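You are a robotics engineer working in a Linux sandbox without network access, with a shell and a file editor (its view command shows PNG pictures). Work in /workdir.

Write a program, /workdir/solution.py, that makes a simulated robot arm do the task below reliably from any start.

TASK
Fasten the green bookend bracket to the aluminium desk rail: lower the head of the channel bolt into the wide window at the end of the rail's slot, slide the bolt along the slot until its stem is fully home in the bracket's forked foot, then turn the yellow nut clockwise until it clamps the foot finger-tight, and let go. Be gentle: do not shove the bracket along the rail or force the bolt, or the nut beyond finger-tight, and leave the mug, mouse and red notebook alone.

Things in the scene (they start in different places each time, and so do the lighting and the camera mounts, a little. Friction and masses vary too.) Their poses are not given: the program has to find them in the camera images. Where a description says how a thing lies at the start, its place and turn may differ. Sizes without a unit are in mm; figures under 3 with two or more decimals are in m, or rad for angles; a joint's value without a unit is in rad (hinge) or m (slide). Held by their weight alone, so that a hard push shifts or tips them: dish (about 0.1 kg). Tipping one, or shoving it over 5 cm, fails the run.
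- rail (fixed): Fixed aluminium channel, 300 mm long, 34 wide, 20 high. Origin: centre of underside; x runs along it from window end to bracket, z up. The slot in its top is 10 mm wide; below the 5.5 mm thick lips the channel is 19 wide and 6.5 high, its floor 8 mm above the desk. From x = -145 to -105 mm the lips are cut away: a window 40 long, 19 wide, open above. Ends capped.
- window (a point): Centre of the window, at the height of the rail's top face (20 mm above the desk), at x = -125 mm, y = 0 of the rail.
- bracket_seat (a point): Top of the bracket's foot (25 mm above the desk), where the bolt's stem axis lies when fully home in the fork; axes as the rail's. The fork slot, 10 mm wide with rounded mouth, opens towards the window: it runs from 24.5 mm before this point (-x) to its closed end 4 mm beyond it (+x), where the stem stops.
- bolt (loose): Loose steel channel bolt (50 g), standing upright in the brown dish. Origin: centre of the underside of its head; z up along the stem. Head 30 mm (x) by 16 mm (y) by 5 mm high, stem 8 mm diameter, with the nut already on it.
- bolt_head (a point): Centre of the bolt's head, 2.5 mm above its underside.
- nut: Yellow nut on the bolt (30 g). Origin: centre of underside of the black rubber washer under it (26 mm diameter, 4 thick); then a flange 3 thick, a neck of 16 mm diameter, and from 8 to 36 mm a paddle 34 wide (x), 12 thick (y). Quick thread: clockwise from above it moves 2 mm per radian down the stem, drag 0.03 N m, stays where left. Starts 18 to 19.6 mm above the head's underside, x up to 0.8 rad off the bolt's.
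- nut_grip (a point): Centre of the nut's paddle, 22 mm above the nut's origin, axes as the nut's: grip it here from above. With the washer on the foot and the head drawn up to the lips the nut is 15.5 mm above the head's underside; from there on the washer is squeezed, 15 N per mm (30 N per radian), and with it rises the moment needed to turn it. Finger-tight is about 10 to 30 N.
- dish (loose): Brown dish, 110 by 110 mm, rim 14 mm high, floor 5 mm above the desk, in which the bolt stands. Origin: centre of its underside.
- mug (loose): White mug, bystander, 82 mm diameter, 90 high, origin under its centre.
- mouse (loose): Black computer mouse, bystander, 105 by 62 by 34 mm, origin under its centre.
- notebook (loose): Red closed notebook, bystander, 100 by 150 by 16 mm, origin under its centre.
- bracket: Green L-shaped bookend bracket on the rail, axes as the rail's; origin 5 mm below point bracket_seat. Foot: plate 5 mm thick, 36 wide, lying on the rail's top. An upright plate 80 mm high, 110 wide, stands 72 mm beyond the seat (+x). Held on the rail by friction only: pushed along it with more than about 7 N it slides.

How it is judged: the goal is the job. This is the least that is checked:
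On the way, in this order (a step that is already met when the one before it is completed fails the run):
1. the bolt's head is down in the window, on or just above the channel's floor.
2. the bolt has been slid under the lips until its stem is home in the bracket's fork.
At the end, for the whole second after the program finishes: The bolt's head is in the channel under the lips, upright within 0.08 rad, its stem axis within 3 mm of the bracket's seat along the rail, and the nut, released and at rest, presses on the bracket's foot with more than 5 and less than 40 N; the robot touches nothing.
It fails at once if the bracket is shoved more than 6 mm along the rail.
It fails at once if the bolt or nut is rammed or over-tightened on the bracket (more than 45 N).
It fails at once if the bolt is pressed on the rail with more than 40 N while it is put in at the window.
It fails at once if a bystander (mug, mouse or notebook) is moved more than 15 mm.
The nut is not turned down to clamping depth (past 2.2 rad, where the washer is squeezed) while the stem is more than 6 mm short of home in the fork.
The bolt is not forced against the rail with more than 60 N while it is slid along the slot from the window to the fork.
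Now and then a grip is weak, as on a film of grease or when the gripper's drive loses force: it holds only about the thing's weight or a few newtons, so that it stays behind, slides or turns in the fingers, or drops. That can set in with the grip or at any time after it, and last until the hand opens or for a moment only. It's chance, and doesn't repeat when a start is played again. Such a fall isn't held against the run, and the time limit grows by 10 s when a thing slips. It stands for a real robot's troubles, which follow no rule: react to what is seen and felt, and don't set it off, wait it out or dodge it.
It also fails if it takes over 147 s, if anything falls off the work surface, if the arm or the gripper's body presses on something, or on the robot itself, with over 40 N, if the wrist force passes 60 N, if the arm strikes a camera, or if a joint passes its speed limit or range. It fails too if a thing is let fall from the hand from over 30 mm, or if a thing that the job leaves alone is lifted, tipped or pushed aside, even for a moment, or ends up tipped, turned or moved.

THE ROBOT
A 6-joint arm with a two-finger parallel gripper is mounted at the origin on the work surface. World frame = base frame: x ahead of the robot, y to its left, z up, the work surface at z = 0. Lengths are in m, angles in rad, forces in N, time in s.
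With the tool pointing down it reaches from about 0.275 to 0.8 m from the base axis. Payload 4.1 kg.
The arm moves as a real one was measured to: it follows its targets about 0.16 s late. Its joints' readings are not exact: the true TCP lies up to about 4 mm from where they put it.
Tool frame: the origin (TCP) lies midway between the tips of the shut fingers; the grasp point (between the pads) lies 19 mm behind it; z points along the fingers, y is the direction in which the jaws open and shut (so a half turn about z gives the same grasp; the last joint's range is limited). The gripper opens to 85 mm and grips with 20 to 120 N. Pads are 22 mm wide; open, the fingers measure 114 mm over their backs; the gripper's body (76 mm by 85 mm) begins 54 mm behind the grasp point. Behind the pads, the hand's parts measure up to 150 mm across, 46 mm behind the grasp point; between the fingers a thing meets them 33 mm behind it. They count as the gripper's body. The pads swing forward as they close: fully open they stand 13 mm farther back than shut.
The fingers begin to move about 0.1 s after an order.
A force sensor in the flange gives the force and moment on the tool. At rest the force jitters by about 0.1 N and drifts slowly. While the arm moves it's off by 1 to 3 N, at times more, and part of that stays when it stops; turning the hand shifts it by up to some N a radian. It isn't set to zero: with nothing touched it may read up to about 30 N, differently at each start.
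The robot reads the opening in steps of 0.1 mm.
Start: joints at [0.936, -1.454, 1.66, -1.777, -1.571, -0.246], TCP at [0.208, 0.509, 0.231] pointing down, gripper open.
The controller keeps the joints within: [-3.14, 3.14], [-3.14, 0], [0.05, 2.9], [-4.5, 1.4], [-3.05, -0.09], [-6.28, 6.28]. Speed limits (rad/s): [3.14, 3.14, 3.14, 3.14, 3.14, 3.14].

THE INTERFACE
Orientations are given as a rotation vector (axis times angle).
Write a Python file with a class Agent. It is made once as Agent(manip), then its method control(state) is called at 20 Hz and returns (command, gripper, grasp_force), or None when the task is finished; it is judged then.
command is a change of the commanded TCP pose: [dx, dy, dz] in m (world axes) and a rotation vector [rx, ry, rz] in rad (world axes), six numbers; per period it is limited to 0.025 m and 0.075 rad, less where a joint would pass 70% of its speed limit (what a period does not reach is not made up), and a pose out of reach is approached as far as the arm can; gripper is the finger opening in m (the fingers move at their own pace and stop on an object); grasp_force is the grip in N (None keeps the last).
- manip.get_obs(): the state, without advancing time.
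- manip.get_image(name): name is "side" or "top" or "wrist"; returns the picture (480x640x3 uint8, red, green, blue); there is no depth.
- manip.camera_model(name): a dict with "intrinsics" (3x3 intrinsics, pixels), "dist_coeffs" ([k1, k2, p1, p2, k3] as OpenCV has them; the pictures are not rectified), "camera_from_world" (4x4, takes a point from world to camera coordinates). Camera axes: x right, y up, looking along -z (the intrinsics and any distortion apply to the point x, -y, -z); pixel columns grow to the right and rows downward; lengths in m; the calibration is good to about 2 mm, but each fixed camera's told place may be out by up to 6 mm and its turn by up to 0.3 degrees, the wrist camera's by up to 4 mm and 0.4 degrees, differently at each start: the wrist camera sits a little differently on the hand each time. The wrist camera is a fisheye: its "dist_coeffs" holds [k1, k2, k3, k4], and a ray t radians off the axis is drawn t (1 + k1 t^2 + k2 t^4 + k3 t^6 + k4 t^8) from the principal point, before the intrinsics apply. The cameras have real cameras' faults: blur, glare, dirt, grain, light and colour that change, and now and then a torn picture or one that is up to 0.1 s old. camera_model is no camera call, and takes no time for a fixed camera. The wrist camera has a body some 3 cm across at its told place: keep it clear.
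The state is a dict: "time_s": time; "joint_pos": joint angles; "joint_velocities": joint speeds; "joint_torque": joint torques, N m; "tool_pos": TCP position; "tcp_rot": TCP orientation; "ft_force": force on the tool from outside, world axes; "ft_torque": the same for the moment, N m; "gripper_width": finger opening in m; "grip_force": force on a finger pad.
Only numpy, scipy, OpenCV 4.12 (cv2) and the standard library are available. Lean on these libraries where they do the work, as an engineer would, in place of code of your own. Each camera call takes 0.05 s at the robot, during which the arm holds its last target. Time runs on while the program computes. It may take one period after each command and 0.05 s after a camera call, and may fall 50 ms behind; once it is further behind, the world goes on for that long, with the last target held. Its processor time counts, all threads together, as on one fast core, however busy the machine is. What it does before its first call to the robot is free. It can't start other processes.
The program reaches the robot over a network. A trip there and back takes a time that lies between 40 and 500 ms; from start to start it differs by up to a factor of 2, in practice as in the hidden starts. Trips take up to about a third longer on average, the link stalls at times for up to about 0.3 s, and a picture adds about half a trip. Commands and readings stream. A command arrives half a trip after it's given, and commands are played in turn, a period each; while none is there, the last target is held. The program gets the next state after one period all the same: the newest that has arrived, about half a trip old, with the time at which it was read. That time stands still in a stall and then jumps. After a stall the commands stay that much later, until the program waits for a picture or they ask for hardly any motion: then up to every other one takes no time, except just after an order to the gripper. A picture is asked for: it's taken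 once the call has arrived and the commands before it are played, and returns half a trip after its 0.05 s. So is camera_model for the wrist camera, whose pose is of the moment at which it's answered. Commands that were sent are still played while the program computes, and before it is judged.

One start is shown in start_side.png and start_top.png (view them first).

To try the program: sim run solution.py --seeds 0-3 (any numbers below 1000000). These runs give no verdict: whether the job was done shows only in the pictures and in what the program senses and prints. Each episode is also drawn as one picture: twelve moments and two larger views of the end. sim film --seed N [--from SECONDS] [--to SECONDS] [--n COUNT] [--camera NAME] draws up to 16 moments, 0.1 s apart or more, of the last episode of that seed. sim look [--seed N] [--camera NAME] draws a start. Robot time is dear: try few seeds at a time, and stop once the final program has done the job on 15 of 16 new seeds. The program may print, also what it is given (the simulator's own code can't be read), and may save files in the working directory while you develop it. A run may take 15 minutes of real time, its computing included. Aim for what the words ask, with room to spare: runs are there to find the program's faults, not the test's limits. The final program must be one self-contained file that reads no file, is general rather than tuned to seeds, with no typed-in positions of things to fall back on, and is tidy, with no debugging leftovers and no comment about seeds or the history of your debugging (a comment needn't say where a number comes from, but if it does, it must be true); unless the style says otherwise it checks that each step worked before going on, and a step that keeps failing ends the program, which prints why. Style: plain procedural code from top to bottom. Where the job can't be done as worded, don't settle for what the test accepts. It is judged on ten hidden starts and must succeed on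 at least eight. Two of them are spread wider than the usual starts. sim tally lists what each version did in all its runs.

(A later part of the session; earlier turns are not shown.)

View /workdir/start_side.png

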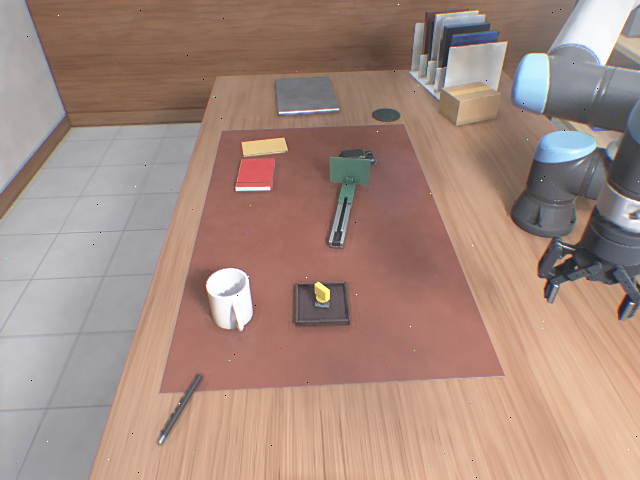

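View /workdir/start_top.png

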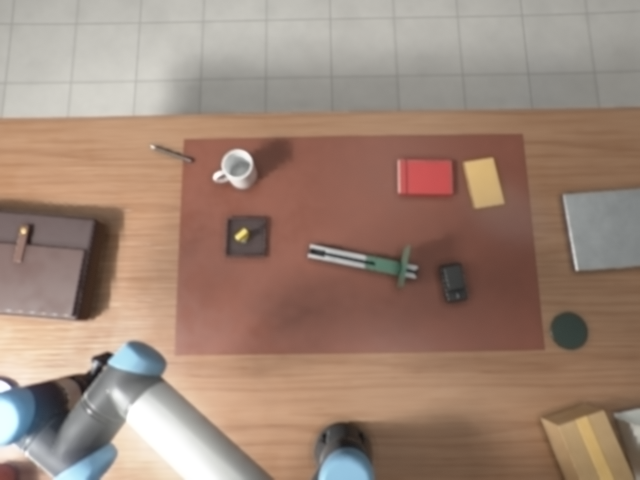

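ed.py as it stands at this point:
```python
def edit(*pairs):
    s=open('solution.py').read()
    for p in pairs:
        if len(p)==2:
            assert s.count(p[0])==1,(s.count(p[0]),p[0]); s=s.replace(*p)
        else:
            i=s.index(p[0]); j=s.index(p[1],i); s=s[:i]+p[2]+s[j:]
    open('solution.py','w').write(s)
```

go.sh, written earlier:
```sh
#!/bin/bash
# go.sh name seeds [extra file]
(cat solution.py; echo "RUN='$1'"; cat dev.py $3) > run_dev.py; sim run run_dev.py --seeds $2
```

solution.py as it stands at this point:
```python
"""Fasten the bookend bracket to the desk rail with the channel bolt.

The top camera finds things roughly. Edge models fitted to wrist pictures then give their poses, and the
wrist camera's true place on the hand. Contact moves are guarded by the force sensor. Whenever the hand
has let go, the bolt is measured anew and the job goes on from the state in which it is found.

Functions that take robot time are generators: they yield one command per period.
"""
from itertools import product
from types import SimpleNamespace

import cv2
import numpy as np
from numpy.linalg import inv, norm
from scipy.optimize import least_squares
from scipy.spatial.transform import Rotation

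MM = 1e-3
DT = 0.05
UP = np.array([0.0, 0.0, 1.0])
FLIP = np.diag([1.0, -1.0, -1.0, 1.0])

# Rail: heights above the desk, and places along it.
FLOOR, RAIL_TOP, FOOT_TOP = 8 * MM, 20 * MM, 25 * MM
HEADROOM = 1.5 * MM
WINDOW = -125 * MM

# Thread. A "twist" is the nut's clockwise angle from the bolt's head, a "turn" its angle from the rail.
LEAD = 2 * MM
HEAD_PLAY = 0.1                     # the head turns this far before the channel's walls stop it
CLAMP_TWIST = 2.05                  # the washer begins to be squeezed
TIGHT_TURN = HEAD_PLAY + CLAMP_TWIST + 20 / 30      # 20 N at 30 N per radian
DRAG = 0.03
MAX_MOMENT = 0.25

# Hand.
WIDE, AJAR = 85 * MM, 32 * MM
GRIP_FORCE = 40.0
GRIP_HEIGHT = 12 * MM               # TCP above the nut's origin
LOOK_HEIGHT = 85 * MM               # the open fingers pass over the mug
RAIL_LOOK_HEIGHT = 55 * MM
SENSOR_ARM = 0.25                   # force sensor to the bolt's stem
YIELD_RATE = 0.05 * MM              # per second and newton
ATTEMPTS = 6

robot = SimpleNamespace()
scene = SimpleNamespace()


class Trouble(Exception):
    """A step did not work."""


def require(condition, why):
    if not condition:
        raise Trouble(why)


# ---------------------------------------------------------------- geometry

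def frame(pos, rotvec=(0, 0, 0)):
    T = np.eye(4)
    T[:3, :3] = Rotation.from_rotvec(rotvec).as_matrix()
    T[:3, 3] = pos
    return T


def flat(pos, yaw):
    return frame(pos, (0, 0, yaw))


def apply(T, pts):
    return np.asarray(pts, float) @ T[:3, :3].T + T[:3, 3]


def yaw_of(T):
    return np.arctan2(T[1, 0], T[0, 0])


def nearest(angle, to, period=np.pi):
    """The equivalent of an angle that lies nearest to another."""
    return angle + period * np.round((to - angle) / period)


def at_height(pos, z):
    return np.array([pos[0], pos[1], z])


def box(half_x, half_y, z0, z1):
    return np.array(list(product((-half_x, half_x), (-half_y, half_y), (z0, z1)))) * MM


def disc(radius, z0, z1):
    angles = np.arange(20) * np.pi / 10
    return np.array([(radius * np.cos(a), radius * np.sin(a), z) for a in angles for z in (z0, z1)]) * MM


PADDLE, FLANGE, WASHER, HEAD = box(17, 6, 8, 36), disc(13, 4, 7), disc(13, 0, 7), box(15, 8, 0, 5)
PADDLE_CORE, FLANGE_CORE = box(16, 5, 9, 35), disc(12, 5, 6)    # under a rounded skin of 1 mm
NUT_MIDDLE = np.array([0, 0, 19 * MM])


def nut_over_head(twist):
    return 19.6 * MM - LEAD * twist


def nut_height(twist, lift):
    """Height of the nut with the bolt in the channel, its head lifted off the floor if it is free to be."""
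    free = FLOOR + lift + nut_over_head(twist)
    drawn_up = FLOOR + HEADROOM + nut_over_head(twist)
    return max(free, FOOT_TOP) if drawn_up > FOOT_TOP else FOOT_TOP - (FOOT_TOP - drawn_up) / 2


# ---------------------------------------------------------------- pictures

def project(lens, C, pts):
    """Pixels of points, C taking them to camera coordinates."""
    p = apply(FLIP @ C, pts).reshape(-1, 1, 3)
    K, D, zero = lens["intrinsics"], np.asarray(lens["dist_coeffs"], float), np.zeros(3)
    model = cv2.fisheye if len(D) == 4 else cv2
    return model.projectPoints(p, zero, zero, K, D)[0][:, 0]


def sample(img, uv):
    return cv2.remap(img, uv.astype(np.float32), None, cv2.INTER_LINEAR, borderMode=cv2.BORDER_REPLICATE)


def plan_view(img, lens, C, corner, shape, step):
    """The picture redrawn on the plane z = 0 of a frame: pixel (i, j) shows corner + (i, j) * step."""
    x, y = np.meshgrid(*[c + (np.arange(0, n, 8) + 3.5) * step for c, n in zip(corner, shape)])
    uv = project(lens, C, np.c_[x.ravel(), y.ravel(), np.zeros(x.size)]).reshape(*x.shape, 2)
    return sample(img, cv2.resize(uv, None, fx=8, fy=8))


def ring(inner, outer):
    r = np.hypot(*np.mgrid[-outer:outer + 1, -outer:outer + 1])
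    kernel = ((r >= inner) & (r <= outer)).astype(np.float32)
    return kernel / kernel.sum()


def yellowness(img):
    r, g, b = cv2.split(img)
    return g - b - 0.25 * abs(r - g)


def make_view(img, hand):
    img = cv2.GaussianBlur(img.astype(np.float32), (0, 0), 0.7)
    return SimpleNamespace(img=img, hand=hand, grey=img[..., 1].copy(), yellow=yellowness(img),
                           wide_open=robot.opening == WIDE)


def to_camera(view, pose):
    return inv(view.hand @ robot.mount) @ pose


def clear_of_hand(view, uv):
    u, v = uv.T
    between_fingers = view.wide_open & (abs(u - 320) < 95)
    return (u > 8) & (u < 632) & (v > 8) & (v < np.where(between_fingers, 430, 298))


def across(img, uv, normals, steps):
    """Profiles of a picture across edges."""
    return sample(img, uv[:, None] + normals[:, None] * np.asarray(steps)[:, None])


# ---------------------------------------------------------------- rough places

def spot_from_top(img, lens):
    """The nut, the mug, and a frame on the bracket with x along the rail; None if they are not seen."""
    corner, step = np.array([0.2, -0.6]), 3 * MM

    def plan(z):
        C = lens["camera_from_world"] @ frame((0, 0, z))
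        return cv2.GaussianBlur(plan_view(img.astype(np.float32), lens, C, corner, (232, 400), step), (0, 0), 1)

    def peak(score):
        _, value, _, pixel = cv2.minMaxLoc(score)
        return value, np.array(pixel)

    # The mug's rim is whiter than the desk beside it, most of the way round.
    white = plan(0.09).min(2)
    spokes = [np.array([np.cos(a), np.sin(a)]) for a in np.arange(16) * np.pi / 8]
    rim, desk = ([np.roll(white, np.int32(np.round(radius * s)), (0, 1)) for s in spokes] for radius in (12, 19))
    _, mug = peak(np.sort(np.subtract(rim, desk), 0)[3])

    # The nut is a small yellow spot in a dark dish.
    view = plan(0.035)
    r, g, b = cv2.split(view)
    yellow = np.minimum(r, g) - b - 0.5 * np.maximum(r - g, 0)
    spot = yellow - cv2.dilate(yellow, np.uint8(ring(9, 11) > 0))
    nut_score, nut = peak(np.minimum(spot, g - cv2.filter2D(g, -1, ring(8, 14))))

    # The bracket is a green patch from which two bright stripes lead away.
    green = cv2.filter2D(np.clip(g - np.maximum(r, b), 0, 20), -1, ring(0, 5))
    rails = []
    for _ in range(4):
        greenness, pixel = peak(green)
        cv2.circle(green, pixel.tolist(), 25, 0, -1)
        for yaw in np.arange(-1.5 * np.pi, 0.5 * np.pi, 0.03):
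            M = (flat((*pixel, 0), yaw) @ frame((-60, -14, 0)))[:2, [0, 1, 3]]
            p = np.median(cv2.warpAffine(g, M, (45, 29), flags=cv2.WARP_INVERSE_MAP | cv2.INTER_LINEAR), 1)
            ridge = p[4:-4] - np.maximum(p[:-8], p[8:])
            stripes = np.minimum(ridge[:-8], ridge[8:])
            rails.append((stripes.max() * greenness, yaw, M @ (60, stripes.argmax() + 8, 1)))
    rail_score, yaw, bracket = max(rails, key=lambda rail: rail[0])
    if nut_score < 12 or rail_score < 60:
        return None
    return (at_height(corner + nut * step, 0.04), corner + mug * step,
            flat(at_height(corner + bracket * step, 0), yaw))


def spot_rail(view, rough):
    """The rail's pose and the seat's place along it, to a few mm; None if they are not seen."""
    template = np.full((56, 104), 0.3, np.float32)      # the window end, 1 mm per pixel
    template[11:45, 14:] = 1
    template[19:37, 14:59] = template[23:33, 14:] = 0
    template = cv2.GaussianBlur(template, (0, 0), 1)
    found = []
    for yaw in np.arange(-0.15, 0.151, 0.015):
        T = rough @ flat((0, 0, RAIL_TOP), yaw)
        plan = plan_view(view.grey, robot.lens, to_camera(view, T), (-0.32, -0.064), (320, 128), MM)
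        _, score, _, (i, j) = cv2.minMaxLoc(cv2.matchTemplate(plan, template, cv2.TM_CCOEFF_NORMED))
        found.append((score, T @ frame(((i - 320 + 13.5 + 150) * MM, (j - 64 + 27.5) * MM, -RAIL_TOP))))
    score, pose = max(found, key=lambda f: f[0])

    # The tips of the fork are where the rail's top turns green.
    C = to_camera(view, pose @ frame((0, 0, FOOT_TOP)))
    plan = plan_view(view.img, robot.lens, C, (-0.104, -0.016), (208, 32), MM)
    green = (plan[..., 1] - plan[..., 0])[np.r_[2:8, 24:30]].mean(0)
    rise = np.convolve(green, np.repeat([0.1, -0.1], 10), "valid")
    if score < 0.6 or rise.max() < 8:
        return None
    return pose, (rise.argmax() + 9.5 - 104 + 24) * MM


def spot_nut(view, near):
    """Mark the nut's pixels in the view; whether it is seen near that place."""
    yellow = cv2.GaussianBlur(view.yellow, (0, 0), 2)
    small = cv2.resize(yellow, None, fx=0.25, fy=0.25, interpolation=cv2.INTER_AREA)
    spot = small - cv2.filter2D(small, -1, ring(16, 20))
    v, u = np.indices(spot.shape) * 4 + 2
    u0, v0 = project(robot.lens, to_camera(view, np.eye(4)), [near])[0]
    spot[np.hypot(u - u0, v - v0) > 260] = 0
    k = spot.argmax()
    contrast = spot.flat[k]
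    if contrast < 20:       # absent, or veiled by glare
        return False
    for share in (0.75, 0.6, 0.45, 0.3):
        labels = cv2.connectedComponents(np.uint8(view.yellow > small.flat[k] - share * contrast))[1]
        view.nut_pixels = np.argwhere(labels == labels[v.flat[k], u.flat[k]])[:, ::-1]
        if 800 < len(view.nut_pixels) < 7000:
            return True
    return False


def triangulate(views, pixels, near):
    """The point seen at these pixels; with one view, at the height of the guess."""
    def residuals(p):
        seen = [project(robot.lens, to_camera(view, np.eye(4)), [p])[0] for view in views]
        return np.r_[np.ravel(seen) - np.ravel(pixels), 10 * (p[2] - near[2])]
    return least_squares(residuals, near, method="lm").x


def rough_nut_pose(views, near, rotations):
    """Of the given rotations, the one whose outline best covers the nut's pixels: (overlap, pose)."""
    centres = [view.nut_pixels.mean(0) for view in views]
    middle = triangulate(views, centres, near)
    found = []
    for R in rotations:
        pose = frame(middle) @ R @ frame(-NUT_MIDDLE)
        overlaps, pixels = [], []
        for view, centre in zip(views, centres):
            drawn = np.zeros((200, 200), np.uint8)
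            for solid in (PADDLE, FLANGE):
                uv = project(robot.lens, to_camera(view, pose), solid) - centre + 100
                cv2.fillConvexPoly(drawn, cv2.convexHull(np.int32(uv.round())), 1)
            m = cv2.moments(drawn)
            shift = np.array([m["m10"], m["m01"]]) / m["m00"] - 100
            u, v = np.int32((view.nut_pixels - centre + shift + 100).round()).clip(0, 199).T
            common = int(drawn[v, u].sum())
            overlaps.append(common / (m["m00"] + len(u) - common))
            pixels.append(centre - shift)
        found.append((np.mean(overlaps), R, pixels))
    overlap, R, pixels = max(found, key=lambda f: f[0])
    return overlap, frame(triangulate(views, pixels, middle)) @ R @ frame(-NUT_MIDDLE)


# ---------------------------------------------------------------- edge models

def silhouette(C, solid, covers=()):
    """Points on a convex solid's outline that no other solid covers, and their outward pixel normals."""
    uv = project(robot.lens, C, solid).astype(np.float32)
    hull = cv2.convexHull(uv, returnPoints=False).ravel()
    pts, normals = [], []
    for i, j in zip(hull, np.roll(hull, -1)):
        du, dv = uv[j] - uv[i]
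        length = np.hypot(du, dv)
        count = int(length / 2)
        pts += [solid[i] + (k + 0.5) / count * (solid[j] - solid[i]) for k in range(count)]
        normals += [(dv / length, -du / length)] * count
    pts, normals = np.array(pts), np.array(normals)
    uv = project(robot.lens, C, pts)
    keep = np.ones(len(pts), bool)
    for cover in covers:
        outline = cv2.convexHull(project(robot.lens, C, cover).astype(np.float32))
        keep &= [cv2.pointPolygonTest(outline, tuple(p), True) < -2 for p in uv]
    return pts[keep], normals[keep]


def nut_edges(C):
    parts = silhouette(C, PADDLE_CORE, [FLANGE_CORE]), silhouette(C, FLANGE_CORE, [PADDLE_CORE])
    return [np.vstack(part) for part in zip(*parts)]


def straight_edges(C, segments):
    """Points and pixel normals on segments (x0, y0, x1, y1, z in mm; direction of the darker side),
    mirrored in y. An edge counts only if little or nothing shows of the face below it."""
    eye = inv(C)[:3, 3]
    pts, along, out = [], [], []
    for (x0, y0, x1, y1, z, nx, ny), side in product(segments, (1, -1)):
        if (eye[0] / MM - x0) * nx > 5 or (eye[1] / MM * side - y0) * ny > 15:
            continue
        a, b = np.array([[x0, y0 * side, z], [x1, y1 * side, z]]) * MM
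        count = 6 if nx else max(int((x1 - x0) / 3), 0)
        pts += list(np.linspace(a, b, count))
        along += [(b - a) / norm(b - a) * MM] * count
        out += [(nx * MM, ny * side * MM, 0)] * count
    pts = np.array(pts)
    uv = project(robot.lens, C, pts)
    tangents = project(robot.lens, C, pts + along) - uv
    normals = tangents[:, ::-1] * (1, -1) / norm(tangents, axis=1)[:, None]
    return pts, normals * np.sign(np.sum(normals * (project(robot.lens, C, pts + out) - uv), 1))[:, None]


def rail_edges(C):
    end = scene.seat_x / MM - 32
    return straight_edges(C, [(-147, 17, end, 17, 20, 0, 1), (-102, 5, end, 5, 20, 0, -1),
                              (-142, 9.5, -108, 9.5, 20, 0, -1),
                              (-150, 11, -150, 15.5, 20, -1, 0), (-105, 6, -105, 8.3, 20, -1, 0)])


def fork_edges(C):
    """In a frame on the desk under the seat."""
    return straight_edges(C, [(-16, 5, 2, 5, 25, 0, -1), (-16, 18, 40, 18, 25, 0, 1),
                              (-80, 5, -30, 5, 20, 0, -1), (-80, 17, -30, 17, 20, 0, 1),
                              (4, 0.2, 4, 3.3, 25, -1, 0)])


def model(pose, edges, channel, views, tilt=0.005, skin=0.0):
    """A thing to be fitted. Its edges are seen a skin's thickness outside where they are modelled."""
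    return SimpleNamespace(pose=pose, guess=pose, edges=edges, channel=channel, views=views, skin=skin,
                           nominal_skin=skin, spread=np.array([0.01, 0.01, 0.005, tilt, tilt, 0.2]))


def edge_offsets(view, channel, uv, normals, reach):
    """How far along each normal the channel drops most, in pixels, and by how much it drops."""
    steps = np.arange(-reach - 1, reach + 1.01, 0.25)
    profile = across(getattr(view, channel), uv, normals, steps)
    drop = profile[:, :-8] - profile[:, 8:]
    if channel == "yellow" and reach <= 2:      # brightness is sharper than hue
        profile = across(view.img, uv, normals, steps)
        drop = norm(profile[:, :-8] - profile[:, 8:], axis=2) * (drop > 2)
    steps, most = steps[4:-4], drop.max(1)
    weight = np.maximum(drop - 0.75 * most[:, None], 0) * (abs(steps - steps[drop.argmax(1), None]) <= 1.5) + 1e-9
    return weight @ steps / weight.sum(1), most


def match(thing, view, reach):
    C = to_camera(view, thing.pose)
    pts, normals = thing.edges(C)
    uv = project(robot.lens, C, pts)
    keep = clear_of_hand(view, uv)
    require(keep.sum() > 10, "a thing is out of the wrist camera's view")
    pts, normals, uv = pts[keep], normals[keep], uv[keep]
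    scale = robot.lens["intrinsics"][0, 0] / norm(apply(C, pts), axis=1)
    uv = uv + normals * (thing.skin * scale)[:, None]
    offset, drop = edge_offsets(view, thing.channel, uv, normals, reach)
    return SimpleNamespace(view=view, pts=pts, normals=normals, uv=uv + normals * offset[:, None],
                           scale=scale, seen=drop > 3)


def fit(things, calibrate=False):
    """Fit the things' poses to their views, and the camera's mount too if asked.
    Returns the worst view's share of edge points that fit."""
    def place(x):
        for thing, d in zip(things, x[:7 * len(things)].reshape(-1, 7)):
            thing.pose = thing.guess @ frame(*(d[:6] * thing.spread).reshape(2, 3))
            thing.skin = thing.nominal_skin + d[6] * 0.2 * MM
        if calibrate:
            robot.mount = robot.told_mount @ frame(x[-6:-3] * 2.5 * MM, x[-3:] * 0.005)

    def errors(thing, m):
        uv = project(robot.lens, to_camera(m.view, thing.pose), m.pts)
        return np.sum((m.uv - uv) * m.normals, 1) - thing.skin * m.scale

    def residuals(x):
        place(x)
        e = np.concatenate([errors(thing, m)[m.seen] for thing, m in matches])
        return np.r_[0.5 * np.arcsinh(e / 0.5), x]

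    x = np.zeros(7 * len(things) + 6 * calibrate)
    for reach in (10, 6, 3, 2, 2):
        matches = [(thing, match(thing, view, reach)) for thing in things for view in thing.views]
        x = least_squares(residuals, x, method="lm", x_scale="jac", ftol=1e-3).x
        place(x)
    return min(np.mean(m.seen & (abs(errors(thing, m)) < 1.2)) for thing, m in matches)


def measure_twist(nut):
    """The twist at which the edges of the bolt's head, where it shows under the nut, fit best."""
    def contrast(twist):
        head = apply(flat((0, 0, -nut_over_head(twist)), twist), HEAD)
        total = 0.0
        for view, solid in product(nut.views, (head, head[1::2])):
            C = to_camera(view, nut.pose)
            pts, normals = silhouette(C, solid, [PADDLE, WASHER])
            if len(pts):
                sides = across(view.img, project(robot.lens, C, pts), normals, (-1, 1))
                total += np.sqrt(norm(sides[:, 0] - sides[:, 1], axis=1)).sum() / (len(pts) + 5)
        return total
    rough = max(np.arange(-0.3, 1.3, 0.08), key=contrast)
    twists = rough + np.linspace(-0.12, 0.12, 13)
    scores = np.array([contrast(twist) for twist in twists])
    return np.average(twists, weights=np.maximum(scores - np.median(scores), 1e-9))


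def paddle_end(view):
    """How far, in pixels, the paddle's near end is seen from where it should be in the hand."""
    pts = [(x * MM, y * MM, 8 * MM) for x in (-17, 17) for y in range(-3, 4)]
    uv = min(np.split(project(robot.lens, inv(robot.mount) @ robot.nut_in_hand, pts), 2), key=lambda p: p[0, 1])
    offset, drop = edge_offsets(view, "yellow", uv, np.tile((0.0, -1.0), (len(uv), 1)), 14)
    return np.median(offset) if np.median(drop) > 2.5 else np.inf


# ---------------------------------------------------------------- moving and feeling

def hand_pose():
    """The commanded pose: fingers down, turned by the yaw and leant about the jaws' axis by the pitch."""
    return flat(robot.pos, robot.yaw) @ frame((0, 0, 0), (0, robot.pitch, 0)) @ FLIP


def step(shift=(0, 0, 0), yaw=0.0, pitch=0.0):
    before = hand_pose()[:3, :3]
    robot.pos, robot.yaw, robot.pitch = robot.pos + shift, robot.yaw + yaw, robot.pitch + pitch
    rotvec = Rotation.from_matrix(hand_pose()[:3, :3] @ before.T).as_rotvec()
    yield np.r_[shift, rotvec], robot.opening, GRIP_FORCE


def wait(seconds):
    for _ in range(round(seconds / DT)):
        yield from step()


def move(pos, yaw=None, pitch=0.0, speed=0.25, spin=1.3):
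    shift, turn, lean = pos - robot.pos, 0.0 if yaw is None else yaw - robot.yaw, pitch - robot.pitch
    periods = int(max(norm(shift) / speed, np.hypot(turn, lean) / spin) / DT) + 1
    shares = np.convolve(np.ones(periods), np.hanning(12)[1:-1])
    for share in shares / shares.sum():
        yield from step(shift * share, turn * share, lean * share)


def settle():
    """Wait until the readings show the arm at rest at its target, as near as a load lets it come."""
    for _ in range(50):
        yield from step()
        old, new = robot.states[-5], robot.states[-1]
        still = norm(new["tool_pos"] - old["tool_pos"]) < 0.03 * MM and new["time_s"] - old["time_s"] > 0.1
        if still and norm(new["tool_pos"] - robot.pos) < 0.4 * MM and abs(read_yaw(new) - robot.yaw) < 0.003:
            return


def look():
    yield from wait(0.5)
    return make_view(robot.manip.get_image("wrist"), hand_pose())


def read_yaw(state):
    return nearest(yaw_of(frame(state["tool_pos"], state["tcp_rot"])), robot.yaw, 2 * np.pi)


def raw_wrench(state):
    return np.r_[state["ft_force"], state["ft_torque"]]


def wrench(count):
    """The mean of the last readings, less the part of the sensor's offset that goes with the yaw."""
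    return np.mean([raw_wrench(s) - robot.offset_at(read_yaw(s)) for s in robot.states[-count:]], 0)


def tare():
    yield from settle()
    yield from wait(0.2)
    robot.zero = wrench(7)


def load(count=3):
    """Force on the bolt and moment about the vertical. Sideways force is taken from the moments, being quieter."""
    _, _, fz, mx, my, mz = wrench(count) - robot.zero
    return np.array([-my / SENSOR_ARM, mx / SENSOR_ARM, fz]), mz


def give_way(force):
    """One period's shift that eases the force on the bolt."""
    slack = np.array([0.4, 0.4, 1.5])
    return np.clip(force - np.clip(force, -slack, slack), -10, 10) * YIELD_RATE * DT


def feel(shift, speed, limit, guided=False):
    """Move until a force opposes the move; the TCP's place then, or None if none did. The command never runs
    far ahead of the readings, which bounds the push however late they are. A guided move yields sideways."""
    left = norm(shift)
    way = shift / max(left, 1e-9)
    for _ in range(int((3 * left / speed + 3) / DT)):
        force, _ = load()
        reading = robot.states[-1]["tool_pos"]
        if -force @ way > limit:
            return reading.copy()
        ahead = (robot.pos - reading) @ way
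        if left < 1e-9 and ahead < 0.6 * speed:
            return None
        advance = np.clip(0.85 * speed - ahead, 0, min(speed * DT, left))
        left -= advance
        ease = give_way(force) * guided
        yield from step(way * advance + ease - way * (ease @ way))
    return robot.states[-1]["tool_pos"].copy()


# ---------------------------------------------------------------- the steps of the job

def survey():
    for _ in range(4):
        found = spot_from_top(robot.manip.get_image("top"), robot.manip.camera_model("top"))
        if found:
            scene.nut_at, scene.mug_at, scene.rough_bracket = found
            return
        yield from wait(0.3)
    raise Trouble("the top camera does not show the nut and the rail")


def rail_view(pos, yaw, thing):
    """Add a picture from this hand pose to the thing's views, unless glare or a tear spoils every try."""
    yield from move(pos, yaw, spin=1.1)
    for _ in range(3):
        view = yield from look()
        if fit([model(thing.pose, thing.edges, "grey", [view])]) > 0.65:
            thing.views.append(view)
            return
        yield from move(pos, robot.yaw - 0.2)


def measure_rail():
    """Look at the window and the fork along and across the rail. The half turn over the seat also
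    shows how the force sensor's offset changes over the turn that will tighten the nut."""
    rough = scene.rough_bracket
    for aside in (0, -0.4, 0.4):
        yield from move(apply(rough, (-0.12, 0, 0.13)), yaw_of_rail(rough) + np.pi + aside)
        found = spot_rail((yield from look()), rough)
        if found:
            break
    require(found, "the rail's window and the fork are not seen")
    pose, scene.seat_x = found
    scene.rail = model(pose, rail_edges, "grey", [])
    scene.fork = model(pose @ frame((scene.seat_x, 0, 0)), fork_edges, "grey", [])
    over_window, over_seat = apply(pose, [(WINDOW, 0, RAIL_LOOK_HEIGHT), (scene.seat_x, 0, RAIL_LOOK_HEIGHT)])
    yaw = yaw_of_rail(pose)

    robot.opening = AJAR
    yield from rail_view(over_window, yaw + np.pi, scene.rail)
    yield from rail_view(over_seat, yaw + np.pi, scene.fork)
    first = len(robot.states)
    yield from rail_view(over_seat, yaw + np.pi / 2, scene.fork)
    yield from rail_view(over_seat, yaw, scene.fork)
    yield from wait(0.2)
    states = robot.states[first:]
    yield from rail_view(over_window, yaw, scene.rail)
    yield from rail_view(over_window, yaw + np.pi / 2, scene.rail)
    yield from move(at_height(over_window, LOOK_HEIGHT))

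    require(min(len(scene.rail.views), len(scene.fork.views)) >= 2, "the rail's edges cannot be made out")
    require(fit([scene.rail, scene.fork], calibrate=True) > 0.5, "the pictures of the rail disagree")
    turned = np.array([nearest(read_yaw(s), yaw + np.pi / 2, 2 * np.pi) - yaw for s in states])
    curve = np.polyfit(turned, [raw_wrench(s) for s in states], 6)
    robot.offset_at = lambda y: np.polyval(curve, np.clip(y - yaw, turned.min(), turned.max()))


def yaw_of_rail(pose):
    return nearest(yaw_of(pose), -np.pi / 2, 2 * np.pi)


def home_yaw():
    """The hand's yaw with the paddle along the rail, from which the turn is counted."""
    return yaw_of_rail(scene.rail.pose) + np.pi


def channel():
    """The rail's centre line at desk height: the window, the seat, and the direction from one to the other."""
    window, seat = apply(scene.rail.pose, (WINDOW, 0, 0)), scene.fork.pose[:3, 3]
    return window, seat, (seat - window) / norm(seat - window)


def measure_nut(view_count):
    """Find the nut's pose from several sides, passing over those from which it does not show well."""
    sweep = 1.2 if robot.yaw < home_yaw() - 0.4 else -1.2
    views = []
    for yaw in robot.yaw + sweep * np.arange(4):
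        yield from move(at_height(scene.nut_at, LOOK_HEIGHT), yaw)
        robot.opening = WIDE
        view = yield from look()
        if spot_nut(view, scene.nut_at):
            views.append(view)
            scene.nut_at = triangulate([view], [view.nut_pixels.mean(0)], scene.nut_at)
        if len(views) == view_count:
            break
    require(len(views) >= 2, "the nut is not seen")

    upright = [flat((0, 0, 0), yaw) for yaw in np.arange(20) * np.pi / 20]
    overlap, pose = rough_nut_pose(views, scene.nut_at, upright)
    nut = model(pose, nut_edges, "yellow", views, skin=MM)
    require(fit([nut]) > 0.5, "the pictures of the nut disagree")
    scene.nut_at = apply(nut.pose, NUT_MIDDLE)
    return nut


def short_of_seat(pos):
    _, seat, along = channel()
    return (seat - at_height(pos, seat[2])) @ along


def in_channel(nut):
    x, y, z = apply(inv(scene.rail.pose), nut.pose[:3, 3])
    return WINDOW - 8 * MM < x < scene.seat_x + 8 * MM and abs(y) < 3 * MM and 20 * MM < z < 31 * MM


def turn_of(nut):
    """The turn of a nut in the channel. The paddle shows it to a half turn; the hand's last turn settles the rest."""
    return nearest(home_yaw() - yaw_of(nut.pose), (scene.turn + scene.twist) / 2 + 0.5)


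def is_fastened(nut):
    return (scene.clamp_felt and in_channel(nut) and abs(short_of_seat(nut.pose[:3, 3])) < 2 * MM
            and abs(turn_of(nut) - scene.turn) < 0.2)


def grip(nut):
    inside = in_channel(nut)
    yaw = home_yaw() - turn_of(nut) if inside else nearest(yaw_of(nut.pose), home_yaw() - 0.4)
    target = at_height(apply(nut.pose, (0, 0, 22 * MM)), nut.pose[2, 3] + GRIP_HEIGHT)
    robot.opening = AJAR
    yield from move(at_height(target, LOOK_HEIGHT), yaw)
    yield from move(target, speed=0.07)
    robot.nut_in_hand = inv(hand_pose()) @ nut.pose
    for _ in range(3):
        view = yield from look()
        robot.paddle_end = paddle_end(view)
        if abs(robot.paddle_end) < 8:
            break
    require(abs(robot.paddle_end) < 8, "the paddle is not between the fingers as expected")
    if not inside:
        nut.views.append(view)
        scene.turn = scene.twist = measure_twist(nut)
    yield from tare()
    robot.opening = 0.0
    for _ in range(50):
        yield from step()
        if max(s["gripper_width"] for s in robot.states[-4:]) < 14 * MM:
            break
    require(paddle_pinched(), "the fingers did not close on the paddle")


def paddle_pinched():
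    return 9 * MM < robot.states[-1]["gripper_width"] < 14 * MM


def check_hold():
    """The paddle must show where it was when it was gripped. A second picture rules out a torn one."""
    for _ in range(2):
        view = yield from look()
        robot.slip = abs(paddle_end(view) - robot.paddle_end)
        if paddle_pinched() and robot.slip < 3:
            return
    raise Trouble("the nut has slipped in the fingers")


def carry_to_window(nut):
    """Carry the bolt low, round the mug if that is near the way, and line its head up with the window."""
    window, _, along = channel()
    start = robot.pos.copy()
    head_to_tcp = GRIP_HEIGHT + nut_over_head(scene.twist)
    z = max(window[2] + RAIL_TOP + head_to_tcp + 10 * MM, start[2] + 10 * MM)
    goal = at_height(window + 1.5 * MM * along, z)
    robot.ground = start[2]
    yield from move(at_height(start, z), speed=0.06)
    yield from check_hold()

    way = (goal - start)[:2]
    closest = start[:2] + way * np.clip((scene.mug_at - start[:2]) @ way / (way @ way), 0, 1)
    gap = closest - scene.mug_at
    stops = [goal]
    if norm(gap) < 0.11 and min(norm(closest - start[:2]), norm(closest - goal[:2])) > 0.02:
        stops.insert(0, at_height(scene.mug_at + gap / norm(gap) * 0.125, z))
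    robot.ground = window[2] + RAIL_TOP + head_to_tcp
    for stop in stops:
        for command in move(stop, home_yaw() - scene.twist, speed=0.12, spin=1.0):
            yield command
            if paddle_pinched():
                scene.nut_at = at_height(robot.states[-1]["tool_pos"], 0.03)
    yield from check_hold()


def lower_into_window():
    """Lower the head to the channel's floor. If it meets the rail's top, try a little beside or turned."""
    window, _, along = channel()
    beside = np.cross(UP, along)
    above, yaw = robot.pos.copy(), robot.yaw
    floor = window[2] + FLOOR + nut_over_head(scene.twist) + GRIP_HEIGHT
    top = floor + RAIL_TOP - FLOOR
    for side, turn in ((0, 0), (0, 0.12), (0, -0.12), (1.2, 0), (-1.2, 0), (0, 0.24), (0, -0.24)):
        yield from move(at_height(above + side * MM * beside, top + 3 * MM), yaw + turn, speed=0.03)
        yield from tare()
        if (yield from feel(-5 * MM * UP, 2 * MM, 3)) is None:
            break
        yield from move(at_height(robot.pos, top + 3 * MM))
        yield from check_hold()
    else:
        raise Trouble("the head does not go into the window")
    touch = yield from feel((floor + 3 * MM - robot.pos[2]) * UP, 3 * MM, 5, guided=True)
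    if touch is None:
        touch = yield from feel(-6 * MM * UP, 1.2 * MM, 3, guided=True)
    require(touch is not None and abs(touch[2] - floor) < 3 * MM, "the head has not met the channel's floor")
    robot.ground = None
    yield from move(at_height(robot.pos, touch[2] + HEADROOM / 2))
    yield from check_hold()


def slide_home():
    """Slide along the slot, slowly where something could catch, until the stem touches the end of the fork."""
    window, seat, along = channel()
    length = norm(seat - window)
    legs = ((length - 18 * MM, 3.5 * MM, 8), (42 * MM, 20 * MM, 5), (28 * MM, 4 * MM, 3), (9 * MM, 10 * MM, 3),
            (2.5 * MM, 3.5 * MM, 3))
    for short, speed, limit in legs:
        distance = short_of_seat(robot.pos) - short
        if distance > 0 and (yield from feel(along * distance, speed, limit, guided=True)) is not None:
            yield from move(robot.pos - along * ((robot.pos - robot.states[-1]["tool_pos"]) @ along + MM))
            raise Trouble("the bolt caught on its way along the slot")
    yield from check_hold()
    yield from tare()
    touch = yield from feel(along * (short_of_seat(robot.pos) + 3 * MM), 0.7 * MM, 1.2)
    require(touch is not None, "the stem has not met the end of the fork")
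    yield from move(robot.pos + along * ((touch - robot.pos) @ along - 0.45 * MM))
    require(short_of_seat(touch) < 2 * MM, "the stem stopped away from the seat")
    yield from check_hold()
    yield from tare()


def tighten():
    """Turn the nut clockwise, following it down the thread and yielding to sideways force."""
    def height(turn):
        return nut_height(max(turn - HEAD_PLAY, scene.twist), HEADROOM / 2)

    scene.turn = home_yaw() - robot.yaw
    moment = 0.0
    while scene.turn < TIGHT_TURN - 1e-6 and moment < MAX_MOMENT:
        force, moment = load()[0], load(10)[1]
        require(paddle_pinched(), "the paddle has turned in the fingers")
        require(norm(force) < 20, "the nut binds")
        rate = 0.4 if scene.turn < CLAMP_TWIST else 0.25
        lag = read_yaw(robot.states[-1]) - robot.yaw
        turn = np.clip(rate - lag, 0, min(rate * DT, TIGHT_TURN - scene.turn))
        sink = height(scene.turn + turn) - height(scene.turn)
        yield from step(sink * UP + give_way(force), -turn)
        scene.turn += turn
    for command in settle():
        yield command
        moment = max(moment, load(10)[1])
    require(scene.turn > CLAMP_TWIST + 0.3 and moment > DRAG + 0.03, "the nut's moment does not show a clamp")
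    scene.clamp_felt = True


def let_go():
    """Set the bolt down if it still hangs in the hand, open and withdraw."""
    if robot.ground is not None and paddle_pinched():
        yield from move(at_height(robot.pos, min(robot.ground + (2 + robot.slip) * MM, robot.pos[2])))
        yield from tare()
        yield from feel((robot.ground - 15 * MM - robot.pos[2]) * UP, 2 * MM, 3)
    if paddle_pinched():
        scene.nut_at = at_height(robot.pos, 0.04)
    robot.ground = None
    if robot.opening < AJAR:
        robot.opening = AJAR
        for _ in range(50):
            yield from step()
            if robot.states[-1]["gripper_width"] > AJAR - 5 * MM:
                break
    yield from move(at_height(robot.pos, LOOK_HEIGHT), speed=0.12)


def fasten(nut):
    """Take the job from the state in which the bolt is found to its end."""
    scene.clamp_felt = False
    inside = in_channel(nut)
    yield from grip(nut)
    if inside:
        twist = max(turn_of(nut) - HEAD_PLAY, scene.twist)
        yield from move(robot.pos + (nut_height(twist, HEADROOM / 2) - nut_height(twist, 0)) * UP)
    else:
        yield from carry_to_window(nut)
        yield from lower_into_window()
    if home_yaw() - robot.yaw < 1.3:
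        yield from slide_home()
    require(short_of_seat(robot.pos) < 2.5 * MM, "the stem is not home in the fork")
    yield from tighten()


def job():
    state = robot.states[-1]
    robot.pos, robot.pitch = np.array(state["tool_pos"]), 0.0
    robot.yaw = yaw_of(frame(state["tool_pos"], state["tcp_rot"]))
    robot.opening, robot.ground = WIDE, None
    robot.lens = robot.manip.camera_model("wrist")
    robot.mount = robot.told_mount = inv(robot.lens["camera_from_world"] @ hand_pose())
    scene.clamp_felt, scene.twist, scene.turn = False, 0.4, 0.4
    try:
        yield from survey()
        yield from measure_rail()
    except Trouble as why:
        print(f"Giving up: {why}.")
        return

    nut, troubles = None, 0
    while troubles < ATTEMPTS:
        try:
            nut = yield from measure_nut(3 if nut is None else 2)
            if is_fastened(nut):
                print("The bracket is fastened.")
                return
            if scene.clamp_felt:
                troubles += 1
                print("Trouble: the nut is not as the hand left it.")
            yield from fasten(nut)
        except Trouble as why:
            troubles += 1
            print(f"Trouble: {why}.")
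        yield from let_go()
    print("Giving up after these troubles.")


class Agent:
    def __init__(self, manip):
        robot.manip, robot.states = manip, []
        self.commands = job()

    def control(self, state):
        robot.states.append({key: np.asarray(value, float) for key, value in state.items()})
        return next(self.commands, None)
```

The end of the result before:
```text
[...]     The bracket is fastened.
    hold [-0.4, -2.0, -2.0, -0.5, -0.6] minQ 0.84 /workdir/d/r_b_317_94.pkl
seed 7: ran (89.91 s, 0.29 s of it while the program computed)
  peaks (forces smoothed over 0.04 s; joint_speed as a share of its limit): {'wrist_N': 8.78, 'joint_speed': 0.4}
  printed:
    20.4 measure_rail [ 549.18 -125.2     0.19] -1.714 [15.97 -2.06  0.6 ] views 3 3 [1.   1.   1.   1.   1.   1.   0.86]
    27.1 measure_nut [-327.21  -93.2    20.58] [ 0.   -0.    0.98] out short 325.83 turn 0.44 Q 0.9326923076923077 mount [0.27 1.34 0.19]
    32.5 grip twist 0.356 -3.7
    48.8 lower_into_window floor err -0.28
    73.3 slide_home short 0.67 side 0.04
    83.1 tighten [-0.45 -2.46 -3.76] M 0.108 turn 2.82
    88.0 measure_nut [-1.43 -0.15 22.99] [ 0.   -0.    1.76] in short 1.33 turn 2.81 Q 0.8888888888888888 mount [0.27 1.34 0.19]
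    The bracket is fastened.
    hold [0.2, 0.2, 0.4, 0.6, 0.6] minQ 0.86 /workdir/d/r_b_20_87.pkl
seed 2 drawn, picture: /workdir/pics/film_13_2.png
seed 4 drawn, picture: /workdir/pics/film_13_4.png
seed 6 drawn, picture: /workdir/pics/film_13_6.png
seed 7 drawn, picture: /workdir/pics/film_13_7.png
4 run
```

```bash
cd /workdir; python3 - <<'E'
from ed import edit
edit(
("YIELD_RATE = 0.05 * MM              # per second and newton\n","YIELD_RATE = np.array([0.11, 0.11, 0.05]) * MM      # per second and newton\n"),
("WIDE, AJAR = 85 * MM, 32 * MM","WIDE, HALF_OPEN, AJAR = 85 * MM, 52 * MM, 32 * MM"),
('''    """Height of the nut with the bolt in the channel, its head lifted off the floor if it is free to be."""''',
 '''    """Height of the nut with the bolt in the channel, its head lifted off the floor if it is free to be.
    Once it clamps, the nut sinks by only a part of the thread's travel."""'''),
("FOOT_TOP - (FOOT_TOP - drawn_up) / 2","FOOT_TOP - 0.75 * (FOOT_TOP - drawn_up)"),
("    yield np.r_[shift, rotvec], robot.opening, GRIP_FORCE\n",'''    yield np.r_[shift, rotvec], robot.opening, GRIP_FORCE
    if robot.holding:
        robot.holding = robot.states[-1]["gripper_width"] > 8 * MM
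        require(robot.holding, "the nut has slipped out of the fingers")
        scene.nut_at = at_height(robot.states[-1]["tool_pos"], 0.035)
'''),
("def step(shift=(0, 0, 0), yaw=0.0, pitch=0.0):\n",'''def step(shift=(0, 0, 0), yaw=0.0, pitch=0.0):
    """Send one period's command, and keep track of a nut in the hand."""
'''),
('''def hand_pose():
    """The commanded pose: fingers down, turned by the yaw and leant about the jaws' axis by the pitch."""
    return flat(robot.pos, robot.yaw) @ frame((0, 0, 0), (0, robot.pitch, 0)) @ FLIP
''','''def hand_at(pos, yaw, pitch):
    """Fingers down, turned by the yaw and leant about the jaws' axis by the pitch."""
    return flat(pos, yaw) @ frame((0, 0, 0), (0, pitch, 0)) @ FLIP


def hand_pose():
    return hand_at(robot.pos, robot.yaw, robot.pitch)
'''),
("def read_yaw(state):",'''def close_fingers():
    robot.opening = 0.0
    for _ in range(50):
        yield from step()
        widths = [s["gripper_width"] for s in robot.states[-4:]]
        if np.ptp(widths) < 0.3 * MM and robot.states[-4]["grip_force"] > 0.5:
            break
    robot.holding = widths[-1] > 8 * MM
    require(robot.holding, "the fingers closed on nothing")


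def paddle_pinched():
    return 9 * MM < robot.states[-1]["gripper_width"] < 14 * MM


def read_yaw(state):'''),
("    robot.opening = 0.0\n    for _ in range(50):\n        yield from step()\n        if max(","def check_hold",'''    yield from close_fingers()
    require(paddle_pinched(), "the fingers did not close flat on the paddle")


'''),
("    upright = [flat((0, 0, 0), yaw) for yaw","def short_of_seat",'''    upright = [flat((0, 0, 0), yaw) for yaw in np.arange(20) * np.pi / 20]
    nut = model(rough_nut_pose(views, scene.nut_at, upright), nut_edges, "yellow", views, skin=MM)
    quality = fit([nut])
    if quality < 0.7 and scene.bolt_moved:
        fallen = [flat((0, 0, 0), heading) @ frame((0, 0, 0), (0, tilt, 0)) @ flat((0, 0, 0), roll)
                  for heading, tilt, roll in product(np.arange(24) * np.pi / 12, (0.4, 1.35, 1.75),
                                                     np.arange(6) * np.pi / 6)]
        other = model(rough_nut_pose(views, scene.nut_at, fallen), nut_edges, "yellow", views, tilt=0.2, skin=MM)
        other_quality = fit([other])
        if other_quality > quality:
            nut, quality = other, other_quality
    require(quality > 0.5, "the pictures of the nut disagree")
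    scene.nut_at = apply(nut.pose, NUT_MIDDLE)
    return nut


'''),
('''"""Of the given rotations, the one whose outline best covers the nut's pixels: (overlap, pose)."""''','''"""The pose, with one of the given rotations, whose outline best covers the nut's pixels."""'''),
("    overlap, R, pixels = max(found, key=lambda f: f[0])\n    return overlap, frame(","    _, R, pixels = max(found, key=lambda f: f[0])\n    return frame("),
("def in_channel(nut):","def turn_of",'''def in_channel(nut):
    window, seat, along = channel()
    x, y, z = apply(inv(flat(window, np.arctan2(along[1], along[0]))), nut.pose[:3, 3])
    return (-8 * MM < x < norm(seat - window) + 8 * MM and abs(y) < 3 * MM and 20 * MM < z < 31 * MM
            and tilt_of(nut) < 0.12)


def tilt_of(nut):
    return np.arccos(min(nut.pose[2, 2], 1.0))


'''),
("        for command in move(stop","    yield from check_hold()\n\n\ndef lower","        yield from move(stop, home_yaw() - scene.twist, speed=0.12, spin=1.0)\n"),
("touch[2] + HEADROOM / 2))\n    yield from check_hold()\n","touch[2] + HEADROOM / 2))\n"),
("along the slot\")\n    yield from check_hold()\n","along the slot\")\n"),
("@ along - 0.45 * MM))","@ along - 0.35 * MM))"),
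('''"""Turn the nut clockwise, following it down the thread and yielding to sideways force."""''','''"""Turn the nut clockwise, following it down the thread and keeping the stem lightly home in the fork."""'''),
("    moment = 0.0\n","    preload, moment = 1.2 * channel()[2], 0.0\n"),
("step(sink * UP + give_way(force), -turn)","step(sink * UP + give_way(force + preload), -turn)"),
("def let_go():","def fasten",'''def has_room(hand):
    """Whether a leaning hand is within reach, and clear of the mug and the bracket's upright."""
    balls = apply(hand, [(0, 0, -0.075), (0, 0, -0.16), (0, 0, -0.26), robot.mount[:3, 3]])
    radii = np.array([0.065, 0.055, 0.075, 0.025])
    upright = apply(scene.fork.pose, [(0.072, y, 0) for y in (-0.04, 0, 0.04)])
    for place, radius in [(scene.mug_at, 0.06)] + [(p[:2], 0.02) for p in upright]:
        aside = np.maximum(norm(balls[:, :2] - place, axis=1) - radius, 0)
        if np.any(np.hypot(aside, np.maximum(balls[:, 2] - 0.105, 0)) < radii):
            return False
    return 0.3 < norm(balls[2, :2]) < 0.77


def stand_up(nut):
    """Grip a fallen bolt with the hand leaning over its nut, lean the other way, and stand it where it first stood."""
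    stem, tilt = nut.pose[:3, 2], tilt_of(nut)
    yaw = nearest(np.arctan2(-stem[1], -stem[0]), home_yaw() - 0.4, 2 * np.pi)
    target = apply(nut.pose, (0, 0, GRIP_HEIGHT + 2 * MM))
    stand = scene.first_stand + (GRIP_HEIGHT + 2 * MM) * UP
    turns = sorted(home_yaw() + np.arange(-4, 4) * np.pi / 4, key=lambda y: abs(y - yaw))
    plans = [(share * tilt, end_yaw) for share, end_yaw in product((0.5, 0.4, 0.3), [yaw] + turns)
             if has_room(hand_at(target, yaw, -share * tilt)) and has_room(hand_at(stand, end_yaw, (1 - share) * tilt))]
    require(plans, "there is no room to stand the fallen bolt up")
    lean, end_yaw = plans[0]

    robot.opening = HALF_OPEN
    yield from move(at_height(target, LOOK_HEIGHT + 0.02), yaw)
    yield from move(target + 25 * MM * UP, pitch=-lean, speed=0.1, spin=1.0)
    yield from tare()
    touch = yield from feel(-25 * MM * UP, 3.5 * MM, 3)
    if touch is not None:
        yield from move(touch + 3 * MM * UP, pitch=-lean)
        require(touch[2] < target[2] + 4 * MM, "something is in the fingers' way")
    yield from close_fingers()
    yield from move(robot.pos + 0.05 * UP, pitch=-lean, speed=0.06)
    yield from move(stand + 0.035 * UP, end_yaw, tilt - lean, speed=0.15, spin=1.0)
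    robot.ground, robot.slip = stand[2], 4.0


def let_go():
    """Set the bolt down if it still hangs in the hand, open and withdraw."""
    if robot.holding and robot.ground is not None:
        robot.holding = False
        above = min(robot.ground + (2 + robot.slip) * MM, robot.pos[2])
        yield from move(at_height(robot.pos, above), pitch=robot.pitch, speed=0.06)
        yield from tare()
        yield from feel((robot.ground - 15 * MM - robot.pos[2]) * UP, 2 * MM, 3)
    robot.holding, robot.ground = False, None
    if robot.opening == 0:
        robot.opening = AJAR if robot.states[-1]["gripper_width"] < 16 * MM else HALF_OPEN
        for _ in range(50):
            yield from step()
            if robot.states[-1]["gripper_width"] > robot.opening - 5 * MM:
                break
    yield from move(at_height(robot.pos, LOOK_HEIGHT), pitch=robot.pitch, speed=0.12)


'''),
("    scene.clamp_felt = False\n    inside = in_channel(nut)\n",'''    inside = in_channel(nut)
    if not scene.bolt_moved:
        scene.first_stand = nut.pose[:3, 3]
    scene.clamp_felt, scene.bolt_moved = False, True
    if not inside and tilt_of(nut) > 0.1:
        yield from stand_up(nut)
        return
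'''),
("    robot.opening, robot.ground = WIDE, None\n","    robot.opening, robot.holding, robot.ground, robot.slip = WIDE, False, None, 0.0\n"),
("    scene.clamp_felt, scene.twist, scene.turn = False, 0.4, 0.4\n","    scene.bolt_moved, scene.clamp_felt, scene.twist, scene.turn = False, False, 0.4, 0.4\n"),
("    nut, troubles = None, 0\n","    troubles = 0\n"),
("measure_nut(3 if nut is None else 2)","measure_nut(2 if scene.bolt_moved else 3)"),
)
E
cat > inj_carry.py <<'E'

_B=Agent
class Agent(_B):
    n=0;k=0
    def control(s,st):
        r=_B.control(s,st)
        if r is None: return r
        if TAG[0]=='carry_to_window' and np.hypot(*r[0][:2])>0.003 and s.n<14: s.n+=1
        if s.n>=14 and s.k<4:
            s.k+=1; r=(r[0],0.03,r[2])
        return r
E
./go.sh c 8-10 inj_carry.py
```

```text
seed 8: ran (110.82 s, 0.2 s of it while the program computed)
  peaks (forces smoothed over 0.04 s; joint_speed as a share of its limit): {'wrist_N': 10.96, 'joint_speed': 0.42}
  printed:
    21.7 measure_rail [519.58  -6.54  -0.21] -1.385 [44.49 -1.22  0.51] views 3 3 [1.   1.   1.   1.   0.99 1.   0.85]
    28.6 measure_nut [-324.07  -98.45   21.24] [ 0.01 -0.    1.09] out short 323.38 turn 0.67 Q 0.8764044943820225 mount [0.73 1.96 0.63]
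    34.8 grip twist 0.138 -4.7
    38.6 carry_to_window FAILED
    Trouble: the nut has slipped out of the fingers.
    43.9 measure_nut [-252.96  -52.16   15.57] [ 0.   -0.    1.15] out short 252.58 turn 0.61 Q 0.8383838383838383 mount [0.73 1.96 0.63]
    49.4 grip twist 0.110 -5.6
    66.3 lower_into_window floor err -1.99
    93.0 slide_home short -0.17 side -0.00
    103.4 tighten [-0.29  0.52 -2.08] M 0.113 turn 2.82
    108.6 measure_nut [-0.22  0.05 23.02] [ 0.   -0.    2.09] in short 0.13 turn 2.81 Q 0.89 mount [0.73 1.96 0.63]
    The bracket is fastened.
    hold [0.2, 0.3, 1.4, 1.7] minQ 0.84 /workdir/d/r_c_196_108.pkl
seed 9: ran (134.6 s, 0.59 s of it while the program computed)
  peaks (forces smoothed over 0.04 s; joint_speed as a share of its limit): {'wrist_N': 8.59, 'joint_speed': 0.42}
  printed:
    20.7 measure_rail [ 671.95 -133.87    0.65] -1.39 [36.44 -1.7   0.62] views 3 3 [1. 1. 1. 1. 1. 1. 1.]
    28.1 measure_nut [-541.95  -95.86   19.66] [ 0.   -0.    0.71] out short 540.83 turn 1.04 Q 0.900990099009901 mount [-2.53  0.75 -0.21]
    34.0 grip twist 0.668 -4.6
    37.8 carry_to_window FAILED
    Trouble: the nut has slipped out of the fingers.
    45.3 measure_nut [-438.17  -60.16    8.9 ] [1.23 0.64 0.39] out short 437.47 turn 1.36 Q 0.6909090909090909 mount [-2.53  0.75 -0.21]
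    60.6 stand_up
    72.5 measure_nut [-546.09  -95.41   19.78] [ 0.01 -0.   -0.05] out short 544.97 turn 1.80 Q 0.9204545454545454 mount [-2.53  0.75 -0.21]
    77.7 grip twist 0.661 -3.8
    95.5 lower_into_window floor err -0.82
    120.6 slide_home short 0.19 side -0.02
    127.7 tighten [-0.56  0.29  1.18] M 0.140 turn 2.82
    132.6 measure_nut [-0.72  0.13 23.03] [ 0.   -0.    2.07] in short 0.66 turn 2.82 Q 0.93 mount [-2.53  0.75 -0.21]
    The bracket is fastened.
    hold [0.3, 0.0, 0.5, 1.5] minQ 0.24 /workdir/d/r_c_750_132.pkl
seed 10: ran (132.99 s, 0.54 s of it while the program computed)
  peaks (forces smoothed over 0.04 s; joint_speed as a share of its limit): {'wrist_N': 12.1, 'joint_speed': 0.42}
  printed:
    20.7 measure_rail [ 552.96 -152.31   -1.72] -1.763 [26.62 -1.82  1.12] views 3 3 [1.   1.   1.   1.   0.92 1.   1.  ]
    28.7 measure_nut [-545.58 -267.7    19.59] [ 0.   -0.    1.72] out short 542.65 turn -0.34 Q 0.9313725490196079 mount [1.44 2.92 1.6 ]
    33.5 grip twist 0.614 -3.4
    37.1 carry_to_window FAILED
    Trouble: the nut has slipped out of the fingers.
    42.1 measure_nut [-441.45 -206.6    15.53] [-1.56  1.57 -2.68] out short 439.19 turn 0.92 Q 0.7951807228915663 mount [1.44 2.92 1.6 ]
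    58.4 stand_up
    68.8 measure_nut [-545.07 -277.93   18.96] [-0.   -0.    2.02] out short 542.04 turn 2.50 Q 0.9468085106382979 mount [1.44 2.92 1.6 ]
    74.3 grip twist 0.631 -4.0
    92.2 lower_into_window floor err -0.23
    116.8 slide_home short 0.38 side 0.00
    125.9 tighten [-1.32  0.35 -2.54] M 0.201 turn 2.82
    130.8 measure_nut [-0.87 -0.1  22.46] [-0.   -0.    1.72] in short 0.79 turn 2.80 Q 0.8932038834951457 mount [1.44 2.92 1.6 ]
    The bracket is fastened.
    hold [0.2, 0.2, -0.5, -0.1] minQ 0.53 /workdir/d/r_c_235_130.pkl
seed 8 drawn, picture: /workdir/pics/film_16_8.png
seed 9 drawn, picture: /workdir/pics/film_16_9.png
seed 10 drawn, picture: /workdir/pics/film_16_10.png
3 run
```

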